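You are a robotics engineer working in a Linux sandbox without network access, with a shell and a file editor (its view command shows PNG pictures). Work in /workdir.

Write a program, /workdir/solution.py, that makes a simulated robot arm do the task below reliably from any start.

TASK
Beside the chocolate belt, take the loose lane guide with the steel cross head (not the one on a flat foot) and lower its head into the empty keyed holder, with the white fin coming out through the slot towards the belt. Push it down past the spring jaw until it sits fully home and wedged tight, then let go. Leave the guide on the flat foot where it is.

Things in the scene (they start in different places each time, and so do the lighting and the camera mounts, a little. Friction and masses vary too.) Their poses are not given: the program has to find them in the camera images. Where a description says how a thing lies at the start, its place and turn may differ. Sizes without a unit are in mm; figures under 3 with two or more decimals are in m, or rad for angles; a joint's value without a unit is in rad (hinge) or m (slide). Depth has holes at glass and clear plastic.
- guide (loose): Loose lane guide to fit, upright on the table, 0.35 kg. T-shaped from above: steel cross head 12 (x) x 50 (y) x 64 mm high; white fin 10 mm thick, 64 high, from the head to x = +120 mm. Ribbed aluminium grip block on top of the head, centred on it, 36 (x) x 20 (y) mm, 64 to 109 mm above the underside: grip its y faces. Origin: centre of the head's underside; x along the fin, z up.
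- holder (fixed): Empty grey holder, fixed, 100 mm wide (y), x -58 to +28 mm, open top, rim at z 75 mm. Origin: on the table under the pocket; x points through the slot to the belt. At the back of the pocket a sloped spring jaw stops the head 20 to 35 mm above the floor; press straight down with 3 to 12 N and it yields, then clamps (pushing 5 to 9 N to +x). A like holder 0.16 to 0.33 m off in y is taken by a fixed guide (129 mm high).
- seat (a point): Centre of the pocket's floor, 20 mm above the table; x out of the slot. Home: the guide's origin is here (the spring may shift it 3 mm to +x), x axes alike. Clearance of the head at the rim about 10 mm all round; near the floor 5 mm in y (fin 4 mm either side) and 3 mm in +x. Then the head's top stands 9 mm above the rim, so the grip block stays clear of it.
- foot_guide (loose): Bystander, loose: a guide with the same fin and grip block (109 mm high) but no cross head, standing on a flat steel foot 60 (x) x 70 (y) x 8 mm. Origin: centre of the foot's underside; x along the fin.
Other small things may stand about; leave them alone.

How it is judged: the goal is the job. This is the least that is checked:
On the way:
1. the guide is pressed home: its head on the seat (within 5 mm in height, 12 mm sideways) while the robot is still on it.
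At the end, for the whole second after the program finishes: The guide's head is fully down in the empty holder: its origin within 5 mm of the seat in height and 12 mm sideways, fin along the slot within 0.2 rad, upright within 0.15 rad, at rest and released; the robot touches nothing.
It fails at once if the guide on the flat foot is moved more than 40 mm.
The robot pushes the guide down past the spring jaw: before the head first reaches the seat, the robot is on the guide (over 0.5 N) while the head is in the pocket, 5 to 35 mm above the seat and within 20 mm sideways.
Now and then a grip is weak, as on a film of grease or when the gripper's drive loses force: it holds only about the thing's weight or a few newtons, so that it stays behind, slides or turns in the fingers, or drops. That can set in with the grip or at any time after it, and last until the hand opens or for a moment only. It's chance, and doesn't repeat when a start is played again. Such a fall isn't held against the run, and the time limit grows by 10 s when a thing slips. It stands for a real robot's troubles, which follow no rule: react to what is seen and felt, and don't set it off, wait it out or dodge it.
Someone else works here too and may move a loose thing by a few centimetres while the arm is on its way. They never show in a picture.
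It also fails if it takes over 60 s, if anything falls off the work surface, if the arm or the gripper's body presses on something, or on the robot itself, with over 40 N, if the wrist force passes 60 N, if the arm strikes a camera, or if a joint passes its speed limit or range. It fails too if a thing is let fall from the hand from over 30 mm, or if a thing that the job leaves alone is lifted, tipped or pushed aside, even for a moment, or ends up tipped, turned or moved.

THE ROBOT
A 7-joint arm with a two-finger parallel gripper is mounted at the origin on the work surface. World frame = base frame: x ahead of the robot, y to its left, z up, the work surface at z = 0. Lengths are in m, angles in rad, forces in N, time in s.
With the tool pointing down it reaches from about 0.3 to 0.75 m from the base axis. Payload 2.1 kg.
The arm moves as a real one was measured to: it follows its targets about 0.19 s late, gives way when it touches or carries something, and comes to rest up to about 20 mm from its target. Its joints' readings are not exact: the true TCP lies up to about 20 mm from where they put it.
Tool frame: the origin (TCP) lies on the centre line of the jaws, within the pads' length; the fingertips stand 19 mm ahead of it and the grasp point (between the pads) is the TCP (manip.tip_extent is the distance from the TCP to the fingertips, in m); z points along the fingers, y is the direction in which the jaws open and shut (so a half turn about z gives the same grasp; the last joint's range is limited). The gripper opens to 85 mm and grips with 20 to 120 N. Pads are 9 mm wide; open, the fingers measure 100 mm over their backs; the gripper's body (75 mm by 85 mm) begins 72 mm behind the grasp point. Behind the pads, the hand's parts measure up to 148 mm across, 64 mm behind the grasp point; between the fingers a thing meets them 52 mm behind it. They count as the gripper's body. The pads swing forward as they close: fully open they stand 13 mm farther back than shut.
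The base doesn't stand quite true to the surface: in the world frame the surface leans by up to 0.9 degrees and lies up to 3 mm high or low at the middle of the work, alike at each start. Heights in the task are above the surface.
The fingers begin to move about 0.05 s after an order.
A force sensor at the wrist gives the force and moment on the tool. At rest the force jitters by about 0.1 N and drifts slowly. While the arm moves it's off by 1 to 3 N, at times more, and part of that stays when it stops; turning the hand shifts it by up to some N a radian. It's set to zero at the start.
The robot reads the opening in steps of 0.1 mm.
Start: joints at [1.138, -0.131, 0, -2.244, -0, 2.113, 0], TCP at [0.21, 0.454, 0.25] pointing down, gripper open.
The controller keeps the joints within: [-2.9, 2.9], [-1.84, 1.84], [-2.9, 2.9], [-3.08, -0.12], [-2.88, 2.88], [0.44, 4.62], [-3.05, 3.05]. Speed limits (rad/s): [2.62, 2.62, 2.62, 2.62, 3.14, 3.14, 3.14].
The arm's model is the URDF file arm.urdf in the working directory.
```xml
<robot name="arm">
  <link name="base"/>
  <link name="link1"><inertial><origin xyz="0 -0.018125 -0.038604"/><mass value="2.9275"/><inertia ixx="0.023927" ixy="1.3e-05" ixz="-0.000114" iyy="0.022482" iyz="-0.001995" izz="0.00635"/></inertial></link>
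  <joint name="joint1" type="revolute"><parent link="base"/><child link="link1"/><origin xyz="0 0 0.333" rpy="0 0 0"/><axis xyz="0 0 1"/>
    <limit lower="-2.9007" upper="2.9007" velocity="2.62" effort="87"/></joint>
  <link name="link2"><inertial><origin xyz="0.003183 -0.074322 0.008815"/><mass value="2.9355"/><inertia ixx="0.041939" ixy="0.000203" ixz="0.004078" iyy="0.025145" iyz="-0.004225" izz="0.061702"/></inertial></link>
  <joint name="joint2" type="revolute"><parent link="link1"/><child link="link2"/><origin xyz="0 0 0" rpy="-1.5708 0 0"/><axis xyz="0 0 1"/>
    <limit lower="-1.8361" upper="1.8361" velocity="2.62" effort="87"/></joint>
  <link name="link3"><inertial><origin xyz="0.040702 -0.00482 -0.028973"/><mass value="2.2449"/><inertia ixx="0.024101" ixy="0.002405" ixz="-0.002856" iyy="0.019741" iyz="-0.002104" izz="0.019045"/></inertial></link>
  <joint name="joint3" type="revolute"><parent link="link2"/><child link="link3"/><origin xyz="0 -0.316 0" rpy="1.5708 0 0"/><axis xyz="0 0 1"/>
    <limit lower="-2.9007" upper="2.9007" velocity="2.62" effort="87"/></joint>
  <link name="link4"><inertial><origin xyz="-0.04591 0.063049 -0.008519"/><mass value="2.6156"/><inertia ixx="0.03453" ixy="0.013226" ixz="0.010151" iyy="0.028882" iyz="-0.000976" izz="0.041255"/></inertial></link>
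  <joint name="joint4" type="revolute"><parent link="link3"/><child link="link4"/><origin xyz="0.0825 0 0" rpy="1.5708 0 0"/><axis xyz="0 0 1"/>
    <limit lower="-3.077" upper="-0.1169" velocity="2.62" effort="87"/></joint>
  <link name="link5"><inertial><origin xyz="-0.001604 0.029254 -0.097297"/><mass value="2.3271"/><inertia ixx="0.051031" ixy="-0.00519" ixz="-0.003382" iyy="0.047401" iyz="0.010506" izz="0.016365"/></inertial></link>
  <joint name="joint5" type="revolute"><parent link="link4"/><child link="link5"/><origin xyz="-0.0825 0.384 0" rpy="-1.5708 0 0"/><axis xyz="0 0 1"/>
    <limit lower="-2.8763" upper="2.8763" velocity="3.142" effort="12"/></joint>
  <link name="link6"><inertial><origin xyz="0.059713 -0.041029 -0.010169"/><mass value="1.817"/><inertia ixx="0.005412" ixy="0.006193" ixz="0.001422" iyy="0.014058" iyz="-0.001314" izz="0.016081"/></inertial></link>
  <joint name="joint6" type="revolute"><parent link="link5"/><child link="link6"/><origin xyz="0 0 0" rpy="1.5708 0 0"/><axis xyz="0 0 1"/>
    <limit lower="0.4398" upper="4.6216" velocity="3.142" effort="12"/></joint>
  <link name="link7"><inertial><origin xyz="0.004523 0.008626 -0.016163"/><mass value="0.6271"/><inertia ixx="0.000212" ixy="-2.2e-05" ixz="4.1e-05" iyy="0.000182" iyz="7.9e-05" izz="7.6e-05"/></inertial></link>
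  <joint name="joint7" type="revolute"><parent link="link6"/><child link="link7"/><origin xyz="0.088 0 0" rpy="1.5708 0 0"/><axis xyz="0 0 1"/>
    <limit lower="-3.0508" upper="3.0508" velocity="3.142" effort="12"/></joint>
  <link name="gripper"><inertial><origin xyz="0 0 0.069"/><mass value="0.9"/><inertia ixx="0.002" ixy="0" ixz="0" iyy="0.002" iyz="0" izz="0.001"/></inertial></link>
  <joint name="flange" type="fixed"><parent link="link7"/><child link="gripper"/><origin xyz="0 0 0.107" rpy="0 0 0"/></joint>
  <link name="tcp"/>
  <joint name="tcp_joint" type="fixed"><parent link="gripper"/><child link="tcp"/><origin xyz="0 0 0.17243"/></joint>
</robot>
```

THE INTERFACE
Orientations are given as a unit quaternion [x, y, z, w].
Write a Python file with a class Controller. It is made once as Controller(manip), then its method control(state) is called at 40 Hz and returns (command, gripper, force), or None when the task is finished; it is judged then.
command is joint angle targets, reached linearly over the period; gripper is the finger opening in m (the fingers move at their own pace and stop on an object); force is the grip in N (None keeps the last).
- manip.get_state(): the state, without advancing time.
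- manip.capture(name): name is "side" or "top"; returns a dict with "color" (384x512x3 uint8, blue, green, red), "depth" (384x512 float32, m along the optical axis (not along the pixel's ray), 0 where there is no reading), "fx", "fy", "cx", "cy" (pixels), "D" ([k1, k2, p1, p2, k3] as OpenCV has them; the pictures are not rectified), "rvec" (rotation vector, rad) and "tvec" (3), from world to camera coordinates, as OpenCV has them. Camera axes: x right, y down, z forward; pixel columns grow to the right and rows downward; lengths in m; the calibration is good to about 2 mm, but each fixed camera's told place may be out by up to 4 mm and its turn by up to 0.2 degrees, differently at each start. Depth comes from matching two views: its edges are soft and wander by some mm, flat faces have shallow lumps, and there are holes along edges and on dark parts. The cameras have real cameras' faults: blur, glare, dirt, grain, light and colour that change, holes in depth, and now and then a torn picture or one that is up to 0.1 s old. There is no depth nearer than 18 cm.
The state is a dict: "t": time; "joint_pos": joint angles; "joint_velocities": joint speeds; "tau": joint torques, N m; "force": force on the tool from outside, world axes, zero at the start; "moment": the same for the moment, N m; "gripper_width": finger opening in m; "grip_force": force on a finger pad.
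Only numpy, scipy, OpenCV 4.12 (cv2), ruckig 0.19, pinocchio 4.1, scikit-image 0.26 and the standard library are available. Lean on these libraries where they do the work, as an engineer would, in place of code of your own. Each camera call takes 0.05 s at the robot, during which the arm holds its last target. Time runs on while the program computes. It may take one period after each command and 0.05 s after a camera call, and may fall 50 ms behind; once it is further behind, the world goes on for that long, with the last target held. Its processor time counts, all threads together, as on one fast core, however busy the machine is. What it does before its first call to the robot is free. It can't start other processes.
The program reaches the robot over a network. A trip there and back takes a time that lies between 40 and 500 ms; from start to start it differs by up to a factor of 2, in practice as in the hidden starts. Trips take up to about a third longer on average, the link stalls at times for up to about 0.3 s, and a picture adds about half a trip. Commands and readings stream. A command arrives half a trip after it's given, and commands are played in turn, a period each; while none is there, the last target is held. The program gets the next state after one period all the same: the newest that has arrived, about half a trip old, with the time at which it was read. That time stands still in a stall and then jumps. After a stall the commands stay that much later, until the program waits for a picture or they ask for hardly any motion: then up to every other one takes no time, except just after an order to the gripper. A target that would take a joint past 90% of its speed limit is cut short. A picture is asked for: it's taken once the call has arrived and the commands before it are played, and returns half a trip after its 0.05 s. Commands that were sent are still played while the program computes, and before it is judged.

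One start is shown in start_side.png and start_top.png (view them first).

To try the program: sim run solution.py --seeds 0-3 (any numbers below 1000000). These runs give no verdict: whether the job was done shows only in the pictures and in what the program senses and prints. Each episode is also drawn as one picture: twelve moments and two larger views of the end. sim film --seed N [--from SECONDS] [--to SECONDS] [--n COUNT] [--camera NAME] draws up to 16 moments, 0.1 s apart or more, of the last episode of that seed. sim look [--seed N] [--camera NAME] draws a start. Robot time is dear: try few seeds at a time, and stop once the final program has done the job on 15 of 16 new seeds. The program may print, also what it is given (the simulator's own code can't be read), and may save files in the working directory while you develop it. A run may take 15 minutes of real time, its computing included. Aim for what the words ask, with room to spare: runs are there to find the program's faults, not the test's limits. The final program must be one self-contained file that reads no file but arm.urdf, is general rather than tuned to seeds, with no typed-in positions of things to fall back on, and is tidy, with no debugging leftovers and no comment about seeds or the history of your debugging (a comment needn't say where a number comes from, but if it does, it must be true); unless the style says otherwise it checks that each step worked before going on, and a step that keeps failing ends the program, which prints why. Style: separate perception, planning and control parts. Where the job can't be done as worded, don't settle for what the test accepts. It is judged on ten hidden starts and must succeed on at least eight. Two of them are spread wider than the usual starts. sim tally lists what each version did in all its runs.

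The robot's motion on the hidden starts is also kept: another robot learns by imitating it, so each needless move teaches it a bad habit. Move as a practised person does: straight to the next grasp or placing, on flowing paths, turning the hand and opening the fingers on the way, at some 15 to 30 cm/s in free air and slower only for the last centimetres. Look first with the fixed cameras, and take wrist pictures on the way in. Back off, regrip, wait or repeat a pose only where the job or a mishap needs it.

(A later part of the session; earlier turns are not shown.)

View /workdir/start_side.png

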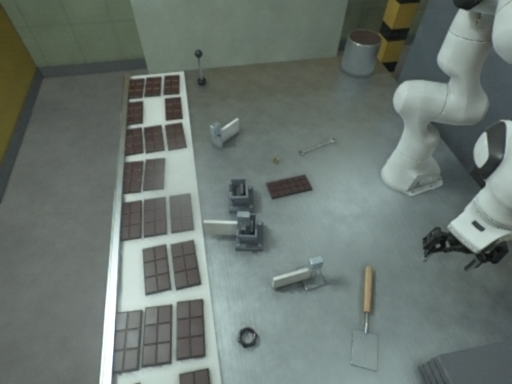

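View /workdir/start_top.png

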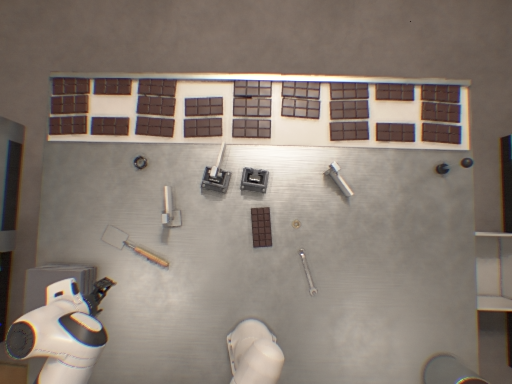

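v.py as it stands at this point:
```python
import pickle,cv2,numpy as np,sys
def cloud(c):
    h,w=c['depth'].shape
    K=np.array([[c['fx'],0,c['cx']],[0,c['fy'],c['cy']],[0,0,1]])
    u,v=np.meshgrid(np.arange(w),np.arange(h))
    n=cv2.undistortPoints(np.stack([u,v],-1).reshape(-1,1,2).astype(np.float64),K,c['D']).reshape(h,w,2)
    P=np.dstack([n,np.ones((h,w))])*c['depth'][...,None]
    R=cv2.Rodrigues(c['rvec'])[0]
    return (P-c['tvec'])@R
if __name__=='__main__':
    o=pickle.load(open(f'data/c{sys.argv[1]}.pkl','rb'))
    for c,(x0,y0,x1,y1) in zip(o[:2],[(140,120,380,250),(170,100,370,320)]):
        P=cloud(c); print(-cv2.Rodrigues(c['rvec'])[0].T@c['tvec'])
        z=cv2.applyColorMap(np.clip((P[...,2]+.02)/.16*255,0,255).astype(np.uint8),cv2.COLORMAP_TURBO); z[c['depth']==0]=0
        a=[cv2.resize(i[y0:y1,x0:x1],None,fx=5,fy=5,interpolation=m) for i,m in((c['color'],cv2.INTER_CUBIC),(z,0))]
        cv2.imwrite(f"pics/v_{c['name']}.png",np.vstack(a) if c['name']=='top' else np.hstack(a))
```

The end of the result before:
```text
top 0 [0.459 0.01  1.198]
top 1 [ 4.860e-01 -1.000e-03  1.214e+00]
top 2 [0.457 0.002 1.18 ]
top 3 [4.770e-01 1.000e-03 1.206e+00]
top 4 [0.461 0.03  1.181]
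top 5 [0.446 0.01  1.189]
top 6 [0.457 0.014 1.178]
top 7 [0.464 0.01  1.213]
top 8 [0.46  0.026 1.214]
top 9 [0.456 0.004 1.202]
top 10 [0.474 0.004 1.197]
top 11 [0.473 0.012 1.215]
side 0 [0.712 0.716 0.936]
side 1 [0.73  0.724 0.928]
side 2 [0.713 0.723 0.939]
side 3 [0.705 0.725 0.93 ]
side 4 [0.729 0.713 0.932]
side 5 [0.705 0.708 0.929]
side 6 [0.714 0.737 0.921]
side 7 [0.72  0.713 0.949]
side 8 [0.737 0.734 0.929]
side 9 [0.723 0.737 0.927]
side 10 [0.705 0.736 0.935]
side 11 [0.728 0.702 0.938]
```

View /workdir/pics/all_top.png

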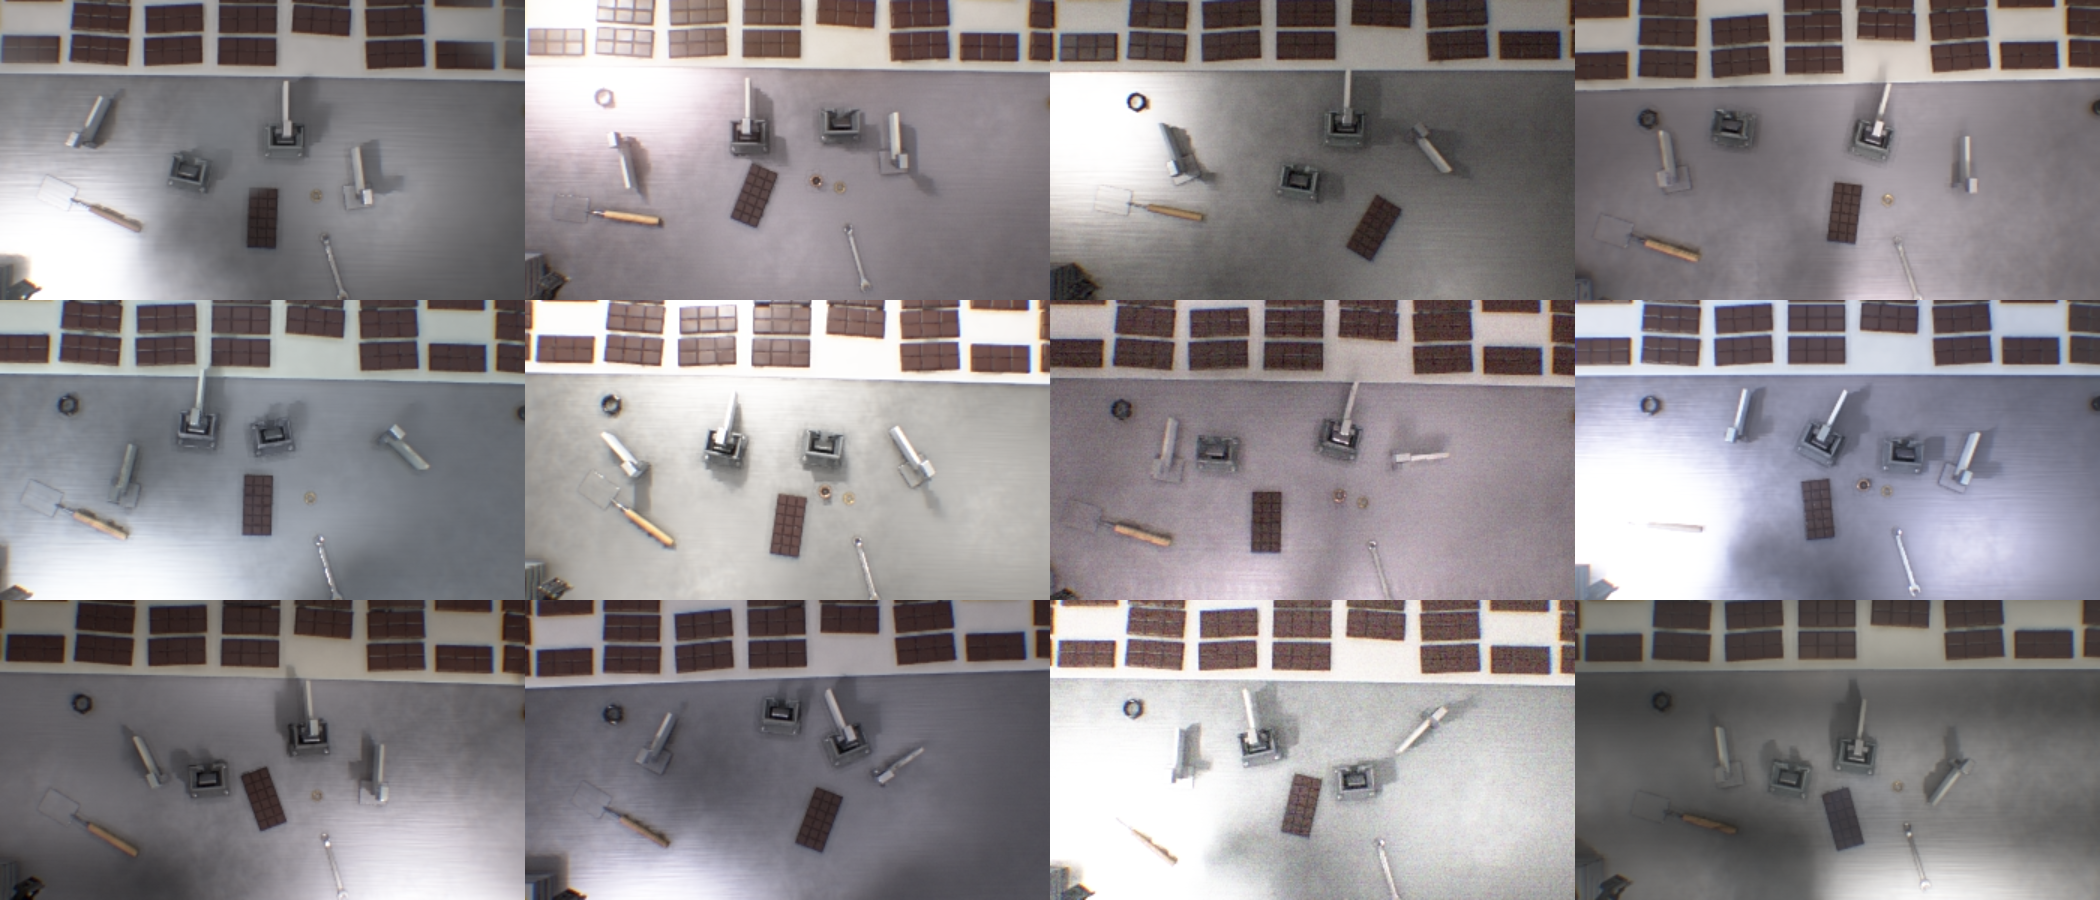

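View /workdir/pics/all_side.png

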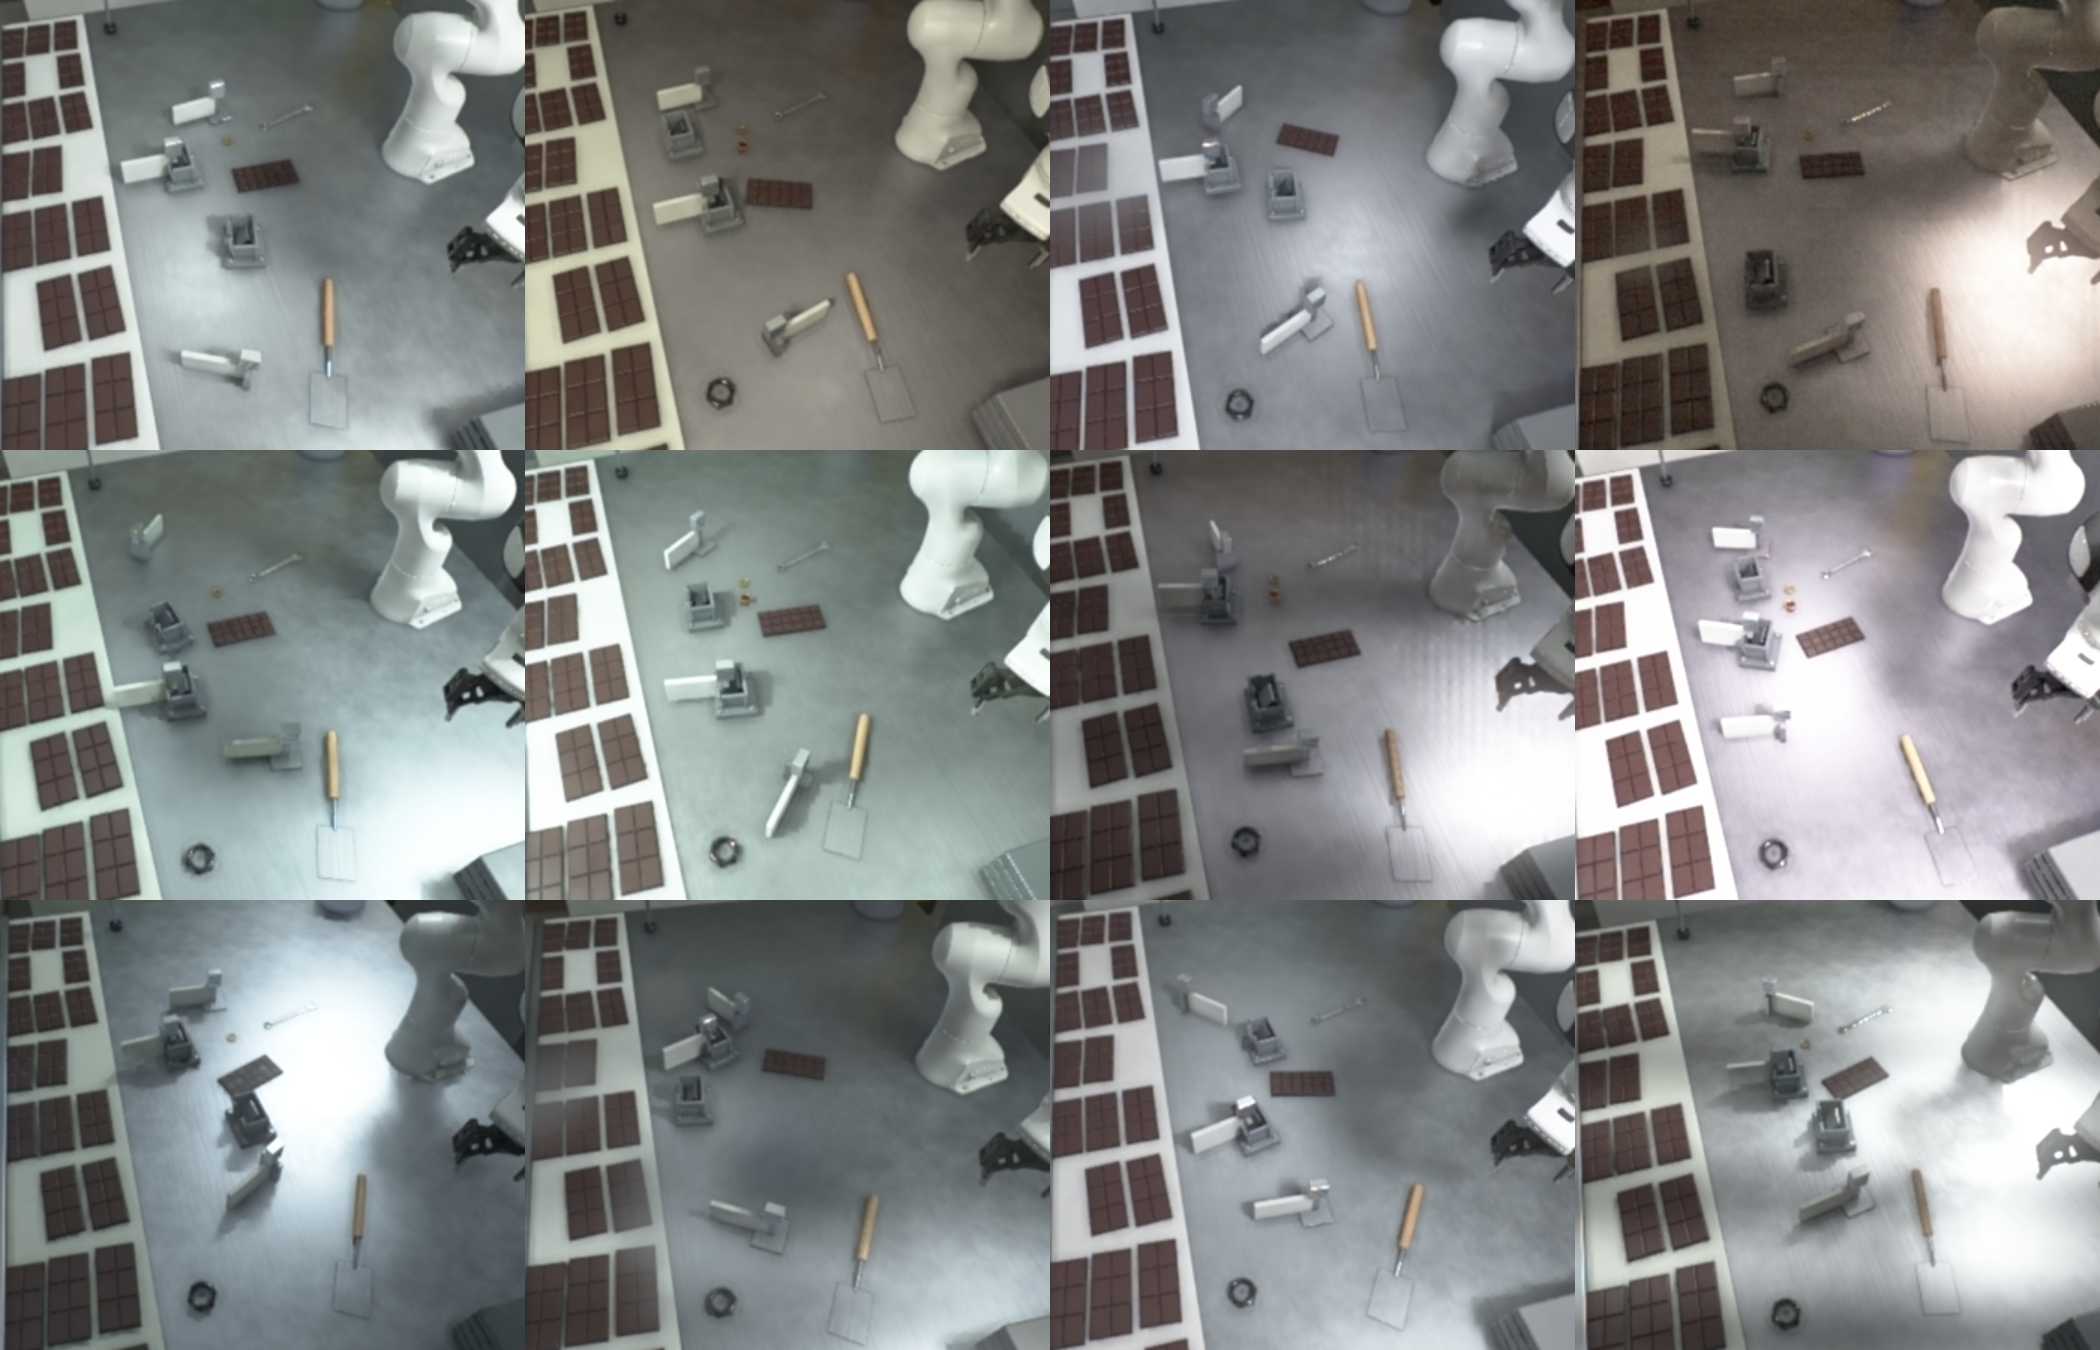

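```bash
cd /workdir; python3 -c "import matplotlib; print(matplotlib.__version__)"; cat > v3.py <<'E'
import pickle,cv2,numpy as np
from v import cloud
rows=[]
for i in (0,1):
  t=[]
  for k in range(4):
    o=pickle.load(open(f'data/c{k}.pkl','rb'))
    Ps=[cloud(c) for c in o[i::2]]
    P=Ps[0]; m=(abs(P[...,2])<.012)&(P[...,0]>.2)&(P[...,0]<.65)&(abs(P[...,1])<.5)
    for Q in Ps:
        mm=m&(abs(Q[...,2])<.012)
        A=np.c_[Q[mm][:,:2]-[.5,0],np.ones(mm.sum())]; s=np.linalg.lstsq(A,Q[mm][:,2],rcond=None)[0]
        print(i,k,np.round(s*1000,1),np.round(np.std(A@s-Q[mm][:,2])*1e3,2), np.round(np.std((Q-P)[mm][:,2])*1e3,2))
    z=cv2.applyColorMap(np.clip((P[...,2]+.02)/.04*255,0,255).astype(np.uint8),cv2.COLORMAP_TURBO)
    d=cv2.applyColorMap(np.clip((Ps[1][...,2]-P[...,2]+.02)/.04*255,0,255).astype(np.uint8),cv2.COLORMAP_TURBO)
    t.append(np.vstack([z,d]))
  rows.append(np.hstack(t))
cv2.imwrite('pics/n.png',np.vstack(rows))
E
python3 v3.py
```

View /workdir/pics/n.png

```text
0 0 [ -6.7 -10.7   3.5] 2.67 0.0
0 0 [ -6.5 -10.8   3.5] 2.66 3.31
0 0 [ -6.1 -10.7   3.6] 2.6 3.31
0 1 [ -5.9 -13.2   1.7] 3.01 0.0
0 1 [ -5.8 -13.3   1.6] 2.96 3.4
0 1 [ -5.7 -13.4   1.6] 2.96 3.42
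0 2 [ -5.4 -10.3  -2.7] 3.22 0.0
0 2 [ -5.2 -10.   -2.7] 3.12 3.31
0 2 [-5.1 -9.8 -2.6] 3.13 3.33
0 3 [-1.8 -6.8 -6.3] 3.62 0.0
0 3 [-2.2 -6.4 -6.3] 3.54 3.26
0 3 [-2.3 -6.6 -6.4] 3.59 3.29
1 0 [ -7.8 -10.2  -1.6] 3.41 0.0
1 0 [ -7.  -10.6  -1.7] 3.34 3.57
1 0 [ -7.7 -10.6  -1.7] 3.37 3.61
1 1 [ -2.8 -13.3   2.4] 3.12 0.0
1 1 [ -3.3 -13.3   2.3] 3.05 3.46
1 1 [ -3.  -12.7   2.2] 3.08 3.44
1 2 [ -1.  -10.1  -1.8] 3.5 0.0
1 2 [ -0.5 -10.5  -1.9] 3.34 3.55
1 2 [ -0.4 -10.   -1.9] 3.39 3.54
1 3 [ -3.9 -10.1  -2. ] 3.57 0.0
1 3 [-6.  -9.7 -2.2] 3.45 3.52
1 3 [-4.7 -9.8 -2.1] 3.48 3.52
Traceback (most recent call last):
  File "<string>", line 1, in <module>
    import matplotlib; print(matplotlib.__version__)
    ^^^^^^^^^^^^^^^^^
ModuleNotFoundError: No module named 'matplotlib'
```

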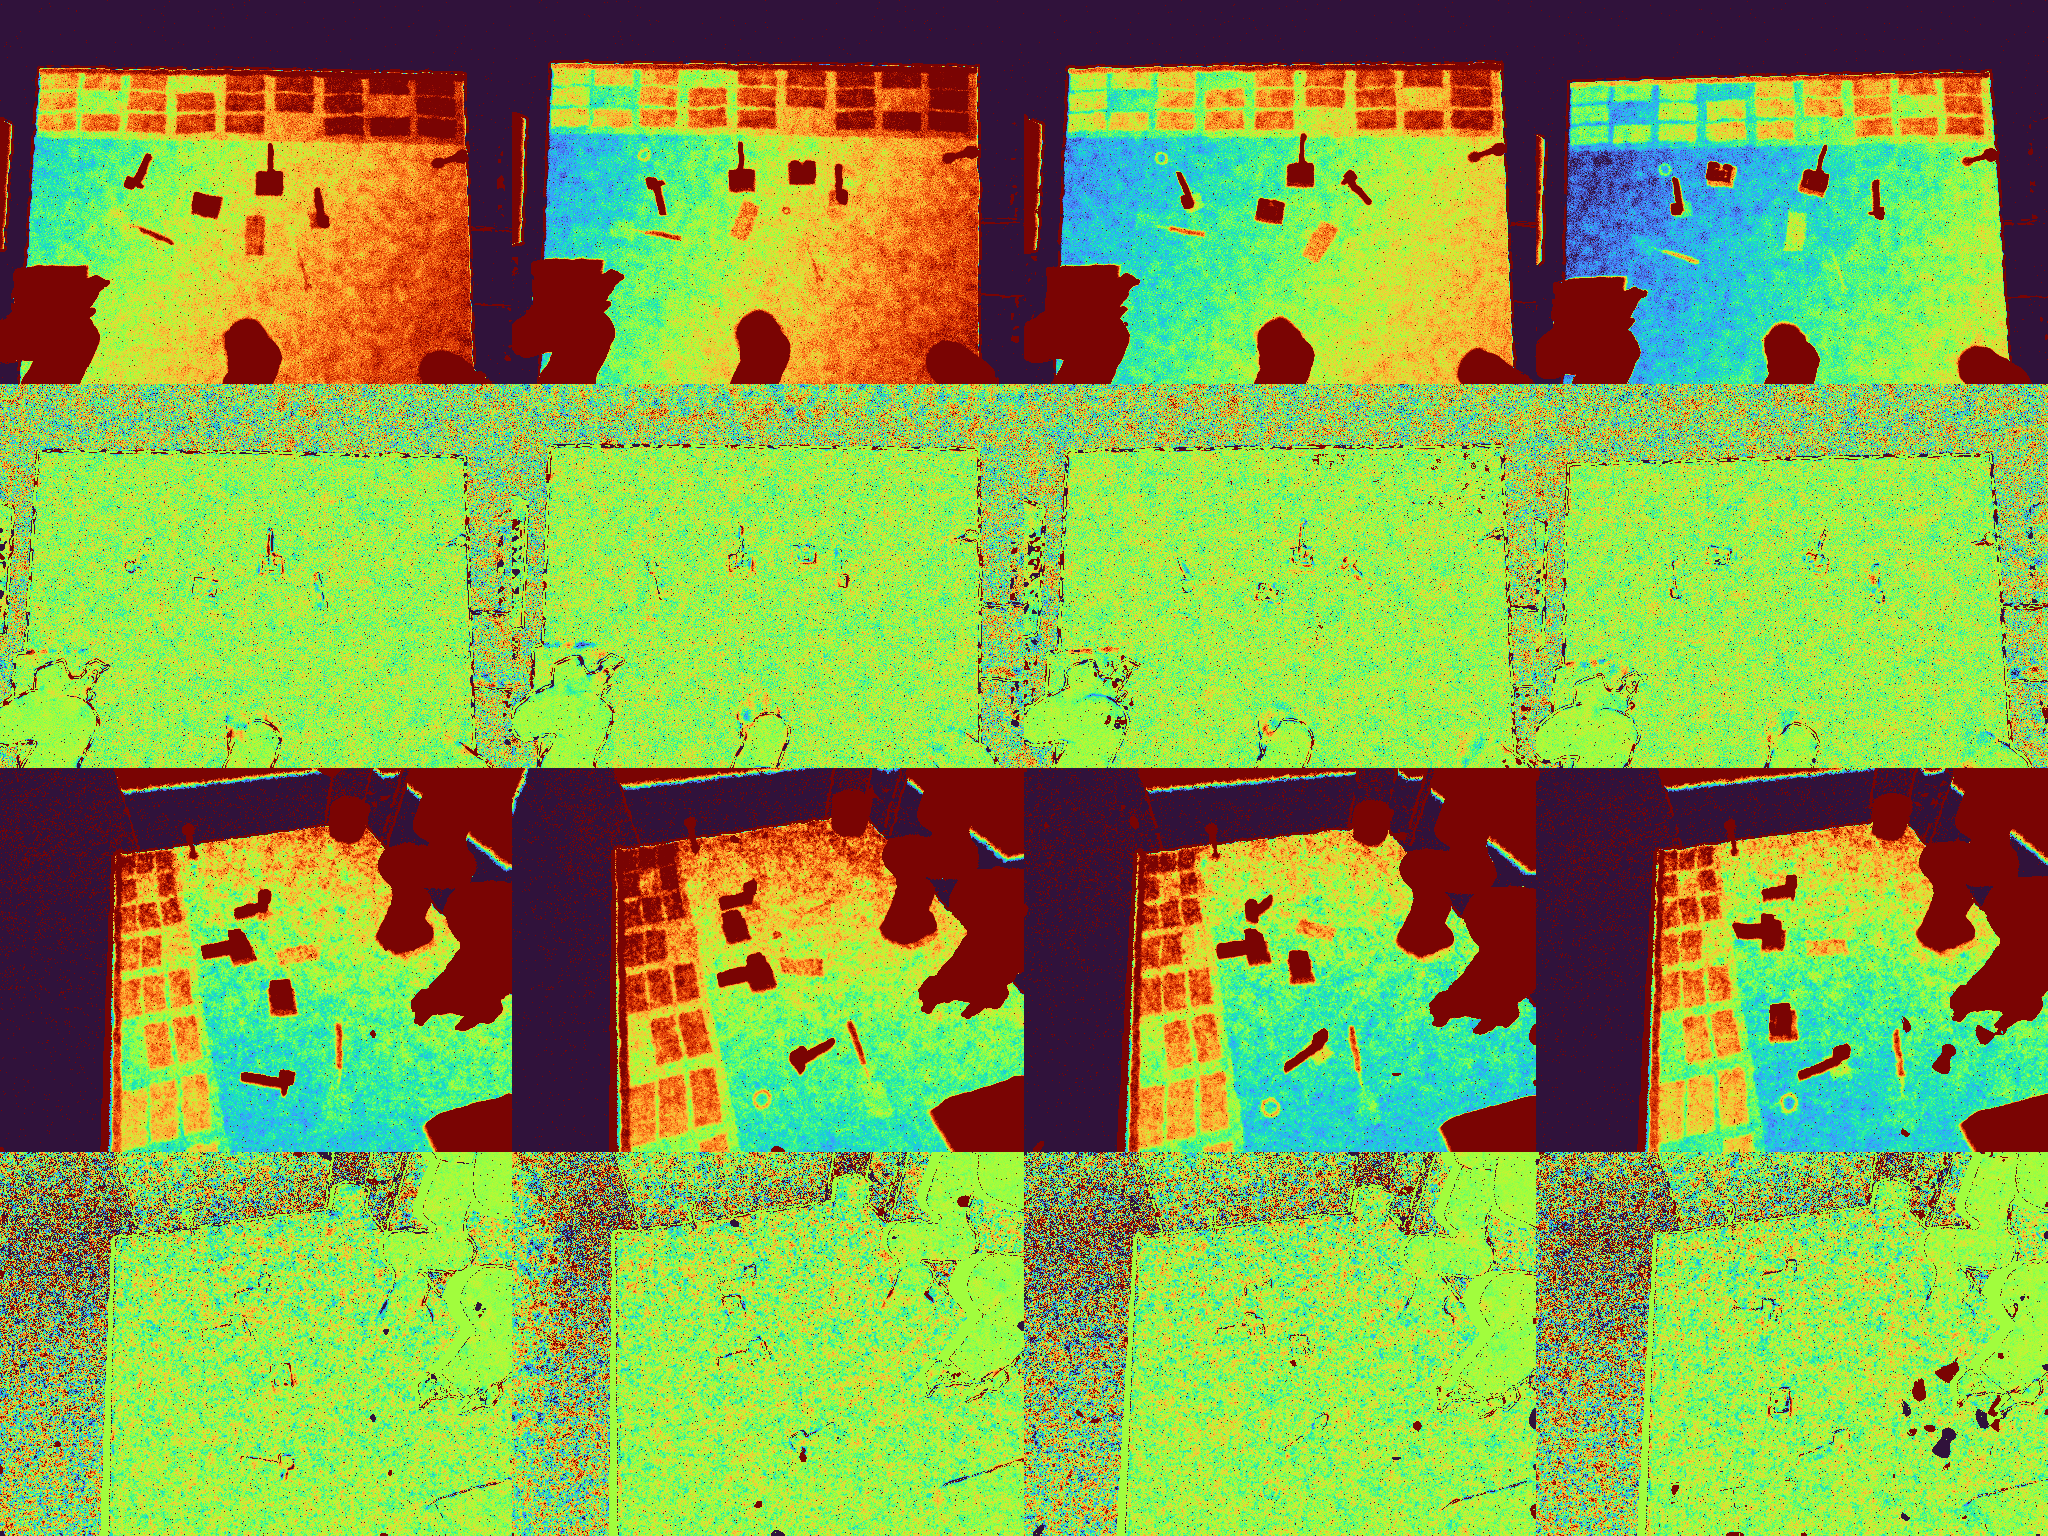

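```bash
cd /workdir; cat > p1.py <<'E'
import pickle,cv2,numpy as np,time
from scipy import ndimage as ndi
from scipy.optimize import least_squares
from scipy.spatial.transform import Rotation as Rot
class View:
    def __init__(s,cs):
        c=cs[0]; h,w=c['depth'].shape
        s.K=np.array([[c['fx'],0,c['cx']],[0,c['fy'],c['cy']],[0,0,1]]); s.D=c['D']
        u,v=np.meshgrid(np.arange(w),np.arange(h))
        n=cv2.undistortPoints(np.stack([u,v],-1).reshape(-1,1,2).astype(np.float64),s.K,c['D']).reshape(h,w,2)
        R=cv2.Rodrigues(c['rvec'])[0]
        rays=np.dstack([n,np.ones((h,w))])@R; o=-R.T@c['tvec']
        d=np.array([k['depth'] for k in cs]); d=d.sum(0)/np.maximum((d>0).sum(0),1)
        P=o+rays*d[...,None]
        m=(abs(P[...,2])<.03)&(P[...,0]>.2)&(P[...,0]<.68)&(abs(P[...,1])<.5)
        Q=P[m]; A=np.c_[Q[:,:2]-[.5,0],np.ones(len(Q))]; k=np.ones(len(Q),bool)
        for _ in range(4):
            p=np.linalg.lstsq(A[k],Q[k,2],rcond=None)[0]; k=abs(A@p-Q[:,2])<.005
        s.scale=o[2]/(o[2]-p[2]); L=Rot.from_rotvec([-p[1],p[0],0]).as_matrix()
        s.o=L@(o-[.5,0,0])+[.5,0,0]; s.rays=rays@L.T; s.d=d*s.scale; s.R=R@L.T
        s.P=s.o+s.rays*s.d[...,None]; s.color=c['color']
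    def roi(s,pts):
        uv=cv2.projectPoints((pts-s.o)@s.R.T,np.zeros(3),np.zeros(3),s.K,s.D)[0][:,0]
        a=np.maximum(uv.min(0).astype(int)-5,0); b=uv.max(0).astype(int)+6
        return slice(a[1],b[1]),slice(a[0],b[0])
def Rz(a): return Rot.from_rotvec([0,0,a]).as_matrix()
def render(o,rays,boxes,R,t,bg):
    ol=R.T@(o-t); inv=1/(rays@R+1e-9); d=bg.copy()
    for b in boxes:
        t0=(b[0::2]-ol)*inv; t1=(b[1::2]-ol)*inv
        n=np.minimum(t0,t1).max(-1); f=np.maximum(t0,t1).min(-1)
        d=np.where((n<f)&(n<d),n,d)
    return d
def corners(boxes,R,t):
    b=np.array(boxes); lo=b[:,0::2].min(0); hi=b[:,1::2].max(0)
    return np.array([[x,y,z] for x in(lo[0],hi[0]) for y in(lo[1],hi[1]) for z in(lo[2],hi[2])])@R.T+t
class Patch:
    def __init__(s,v,pts,S=3):
        s.v=v; s.sl=v.roi(pts); s.S=S
        s.rays=cv2.resize(v.rays[s.sl],None,fx=S,fy=S,interpolation=cv2.INTER_LINEAR).astype(np.float32)
        s.bg=-v.o[2]/s.rays[...,2]; s.d=v.d[s.sl]
    def model(s,boxes,R,t,sig=.7):
        d=render(s.v.o,s.rays,boxes,R,t,s.bg)
        d=cv2.GaussianBlur(d,(0,0),sig*s.S)
        return cv2.resize(d,s.d.shape[::-1],interpolation=cv2.INTER_AREA)
    def res(s,*a,**k):
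        return ((s.model(*a,**k)-s.d)*(s.d>0))[1:-1,1:-1].ravel()
def gn(f,x,st,it=8,c=.008):
    x=np.array(x,float); st=np.array(st,float)
    for _ in range(it):
        r=f(x); J=np.array([(f(x+e)-f(x-e))/2 for e in np.diag(st)]).T
        w=1/(1+(r/c)**2)
        x-=np.linalg.solve(J.T@(J*w[:,None])+1e-6*np.eye(len(x)),J.T@(w*r))*st
    r=f(x)
    return x,np.log1p((r/c)**2).sum()
GUIDE=np.array([[-6,6,-25,25,0,64],[6,120,-5,5,0,64],[-18,18,-10,10,64,109]])/1e3
FOOT=np.array([[-30,30,-35,35,0,8],[6,120,-5,5,0,64],[-18,18,-10,10,64,109],[-6,6,-5,5,0,64]])/1e3
def holder(p):
    xb,xf,yw,t,sl,hb,j0,j1,jy,jh,bx0,bx1,by=p
    return np.array([[bx0,bx1,-by,by,0,hb],[xb,xb+t,-yw,yw,0,75],[xb,xf,yw-t,yw,0,75],[xb,xf,-yw,t-yw,0,75],[xf-t,xf,sl,yw,0,75],[xf-t,xf,-yw,-sl,0,75],[j0,j1,-jy,jy,0,jh]])/1e3
H0=[-42,24,43,8,15,20,-22,-5,20,65,-58,28,50]
def blobs(v):
    P=v.P; m=(v.d>0)&(P[...,2]>.04)&(P[...,0]>.25)&(P[...,0]<.8)&(abs(P[...,1])<.55)&(P[...,2]<.16)
    l,n=ndi.label(ndi.binary_dilation(m))
    out=[]
    for i in range(1,n+1):
        Q=P[(l==i)&m]
        if len(Q)>60: out.append(Q)
    return out
def zimg(v,sl,d):
    z=v.o[2]+v.rays[sl][...,2]*d
    z=cv2.applyColorMap(np.clip((z+.02)/.15*255,0,255).astype(np.uint8),cv2.COLORMAP_TURBO); z[d==0]=0
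    im=np.zeros((60,60,3),np.uint8); z=z[:60,:60]; im[:z.shape[0],:z.shape[1]]=z
    return cv2.resize(im,None,fx=3,fy=3,interpolation=0)
if __name__=='__main__':
  np.set_printoptions(precision=1,suppress=True,linewidth=200)
  rows=[];HP=[]
  for k in range(12):
    o=pickle.load(open(f'data/c{k}.pkl','rb')); V=[View(o[0::2]),View(o[1::2])]
    ims=[]
    for Q in blobs(V[0]):
        top=np.percentile(Q[:,2],97)
        if .06<top<.085:
            x0=[*(Q[:,:2].mean(0)+[.01,0]),0]; ps=[Patch(v,corners(holder(H0),np.eye(3),[*x0[:2],0])) for v in V]
            xs=[]
            for p in ps:
                x,c=gn(lambda x:p.res(holder(H0),Rz(x[2]),np.r_[x[:2],0]),x0,[.001,.001,.02],c=.015,it=12); x0=x; xs.append(x); HP.append((p,x))
                ims+=[zimg(p.v,p.sl,p.d),zimg(p.v,p.sl,p.model(holder(H0),Rz(x[2]),np.r_[x[:2],0]))]
            print(k,'H',xs[0]*1e3,(xs[1]-xs[0])*1e3)
        elif .095<top<.118:
            b=Q[Q[:,2]>.09,:2].mean(0); f=Q[:,:2].mean(0)-b; x0=[*b,np.arctan2(f[1],f[0])]
            ps=[Patch(v,corners(FOOT,Rz(x0[2]),[*x0[:2],0])) for v in V]
            R=[[gn(lambda x:p.res(M,Rz(x[2]),np.r_[x[:2],0]),x0,[.001,.001,.02],c=.01) for p in ps] for M in (GUIDE,FOOT)]
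            g=int(R[0][0][1]+R[0][1][1]>R[1][0][1]+R[1][1][1])
            print(k,'GF'[g],R[g][0][0]*1e3,(R[g][1][0]-R[g][0][0])*1e3,np.array([R[1][i][1]-R[0][i][1] for i in (0,1)]))
            for p,(x,_) in zip(ps,R[g]): ims+=[zimg(p.v,p.sl,p.d),zimg(p.v,p.sl,p.model((GUIDE,FOOT)[g],Rz(x[2]),np.r_[x[:2],0]))]
    ims+=[np.zeros_like(ims[0])]*12
    rows.append(np.hstack(ims[:12]))
  cv2.imwrite('pics/f.png',np.vstack(rows[:7]))
  H=np.array(H0+[.7],float)
  for _ in range(3):
    H,c=gn(lambda h:np.concatenate([p.res(holder(h[:-1]),Rz(x[2]),np.r_[x[:2],0],sig=h[-1]) for p,x in HP]),H,[1]*13+[.1],it=2)
    HP=[(p,gn(lambda x:p.res(holder(H[:-1]),Rz(x[2]),np.r_[x[:2],0],sig=H[-1]),x,[.001,.001,.02],it=3)[0]) for p,x in HP]
    print(H,c)
  pickle.dump([((p.v.P[p.sl][p.d>0]-np.r_[x[:2],0])@Rz(x[2]),p.v.color[p.sl][p.d>0]) for p,x in HP],open('hp.pkl','wb'))
E
time python3 p1.py
```

View /workdir/pics/f.png

```text
0 G [ 560.4  421.2 -418. ] [-1.2  1.3  1.2] [ 94.4 216.7]
0 F [ 432.4 -264.9  111.2] [ 1.5  1.5 25.3] [-98.4 -91.4]
0 H [ 500.8  154.5 -129.2] [  0.    2.2 -77.7]
1 H [ 606.3 -160.     9.9] [  1.3   4.1 -22.2]
1 F [ 501.4 -298.3   53.9] [  1.2   4.1 -10.9] [-117.  -105.2]
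1 G [  541.    388.3 -2894. ] [ 3.1  4.  -5.7] [ 94.7 276.7]
2 G [  575.7  -245.4 -2432.2] [  2.5   4.  -24.4] [121.6 165.8]
2 F [487.  325.1 392.9] [ 2.4  1.9 -6.4] [-128.7 -235.5]
2 H [ 471.7   32.9 -152.7] [  1.6   4.1 -35. ]
3 H [ 640.3  226.  -161.1] [ -0.2   2.1 -32.3]
3 F [498.  378.7 148.6] [ 0.5  1.4 20.3] [ -98.  -256.6]
3 G [ 465.8 -345.8  -34.3] [ 1.6 -1.1  2.7] [ 77.5 145.7]
4 H [595.7 -56.7 166.9] [  1.1  -3.3 -32.8]
4 G [  591.5  -343.2 -2313.8] [ 0.7 -3.9 13.3] [129.8 206.6]
4 F [ 437.4  306.9 -231.6] [ 1.1 -3.4 10.1] [-111.  -203.4]
5 F [ 507.8 -329.3  597.5] [ 1.2  1.5 -8.3] [-120.9 -171.9]
5 H [571.1 -92.3 -94.9] [  1.6   2.  -21.3]
5 G [488.2 362.  768. ] [ 2.3  2.  14.5] [133.8 384.4]
6 F [ 508.2  324.8 -129. ] [ 0.3  4.5 -8. ] [-126.5 -189.3]
6 H [561.9 199.8 -73.1] [ 0.2  4.3 17.2]
6 G [  538.6  -238.  -1451. ] [ -1.2   3.1 -23.7] [171.4 287.9]
7 G [ 571.3  220.4 -227.2] [ 0.4  0.1 11.7] [106.  166.5]
7 F [ 465.  -332.5 -386.1] [  5.5  -2.1 -20.8] [-107.7 -102.1]
7 H [ 538.2 -199.7  -98.7] [  0.4  -2.5 -74.9]
8 G [462.3 238.4 501.9] [-1.8 -3.5 -9.6] [112.  280.7]
8 F [ 443.8 -303.6  -74.1] [ -0.4  -4.  -21.2] [-103.5 -121.5]
8 H [480.1 115.5 113.9] [-0.6 -2.8 -9.2]
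9 H [ 647.    16.  -134.7] [  4.6   2.3 -25.7]
9 F [ 537.2  344.8 -494.8] [ 4.5  1.4 24.1] [-113.6 -211.7]
9 G [ 469.7 -222.9 -999.3] [ 7.2  3.4 -5.3] [120.6 212.6]
10 G [ 645.  -303.4 2373.1] [ -1.7   5.3 -10.3] [160.  171.8]
10 F [486.2 324.7 -37.5] [-1.7  3.9 -1.4] [-110.2 -210.7]
10 H [ 498.  -114.7  124.4] [ -1.2   5.6 -92.1]
11 F [461.2 273.4 143.9] [ 8.4 -0.4 10.6] [ -86.9 -207.7]
11 G [ 480.5 -308.5 2508.5] [  6.6  -4.3 -48.7] [ 96.8 123.3]
11 H [ 463.9  112.5 -179. ] [  8.   -0.3 -38.8]
[-39.   21.8  41.    6.9  13.1  21.3 -23.1  -4.8  19.2  65.  -56.8  27.1  49.3   1. ] 14381.941347175463
[-38.1  20.8  40.2   6.8  11.7  21.  -23.2  -4.6  19.   64.7 -56.7  27.1  49.7   1. ] 12624.50463853654
[-37.8  20.3  39.9   6.7  11.1  20.7 -23.2  -4.5  19.1  64.5 -56.6  27.3  50.1   1. ] 12169.74188810016

real	1m56.792s
user	1m58.933s
sys	0m0.275s
```

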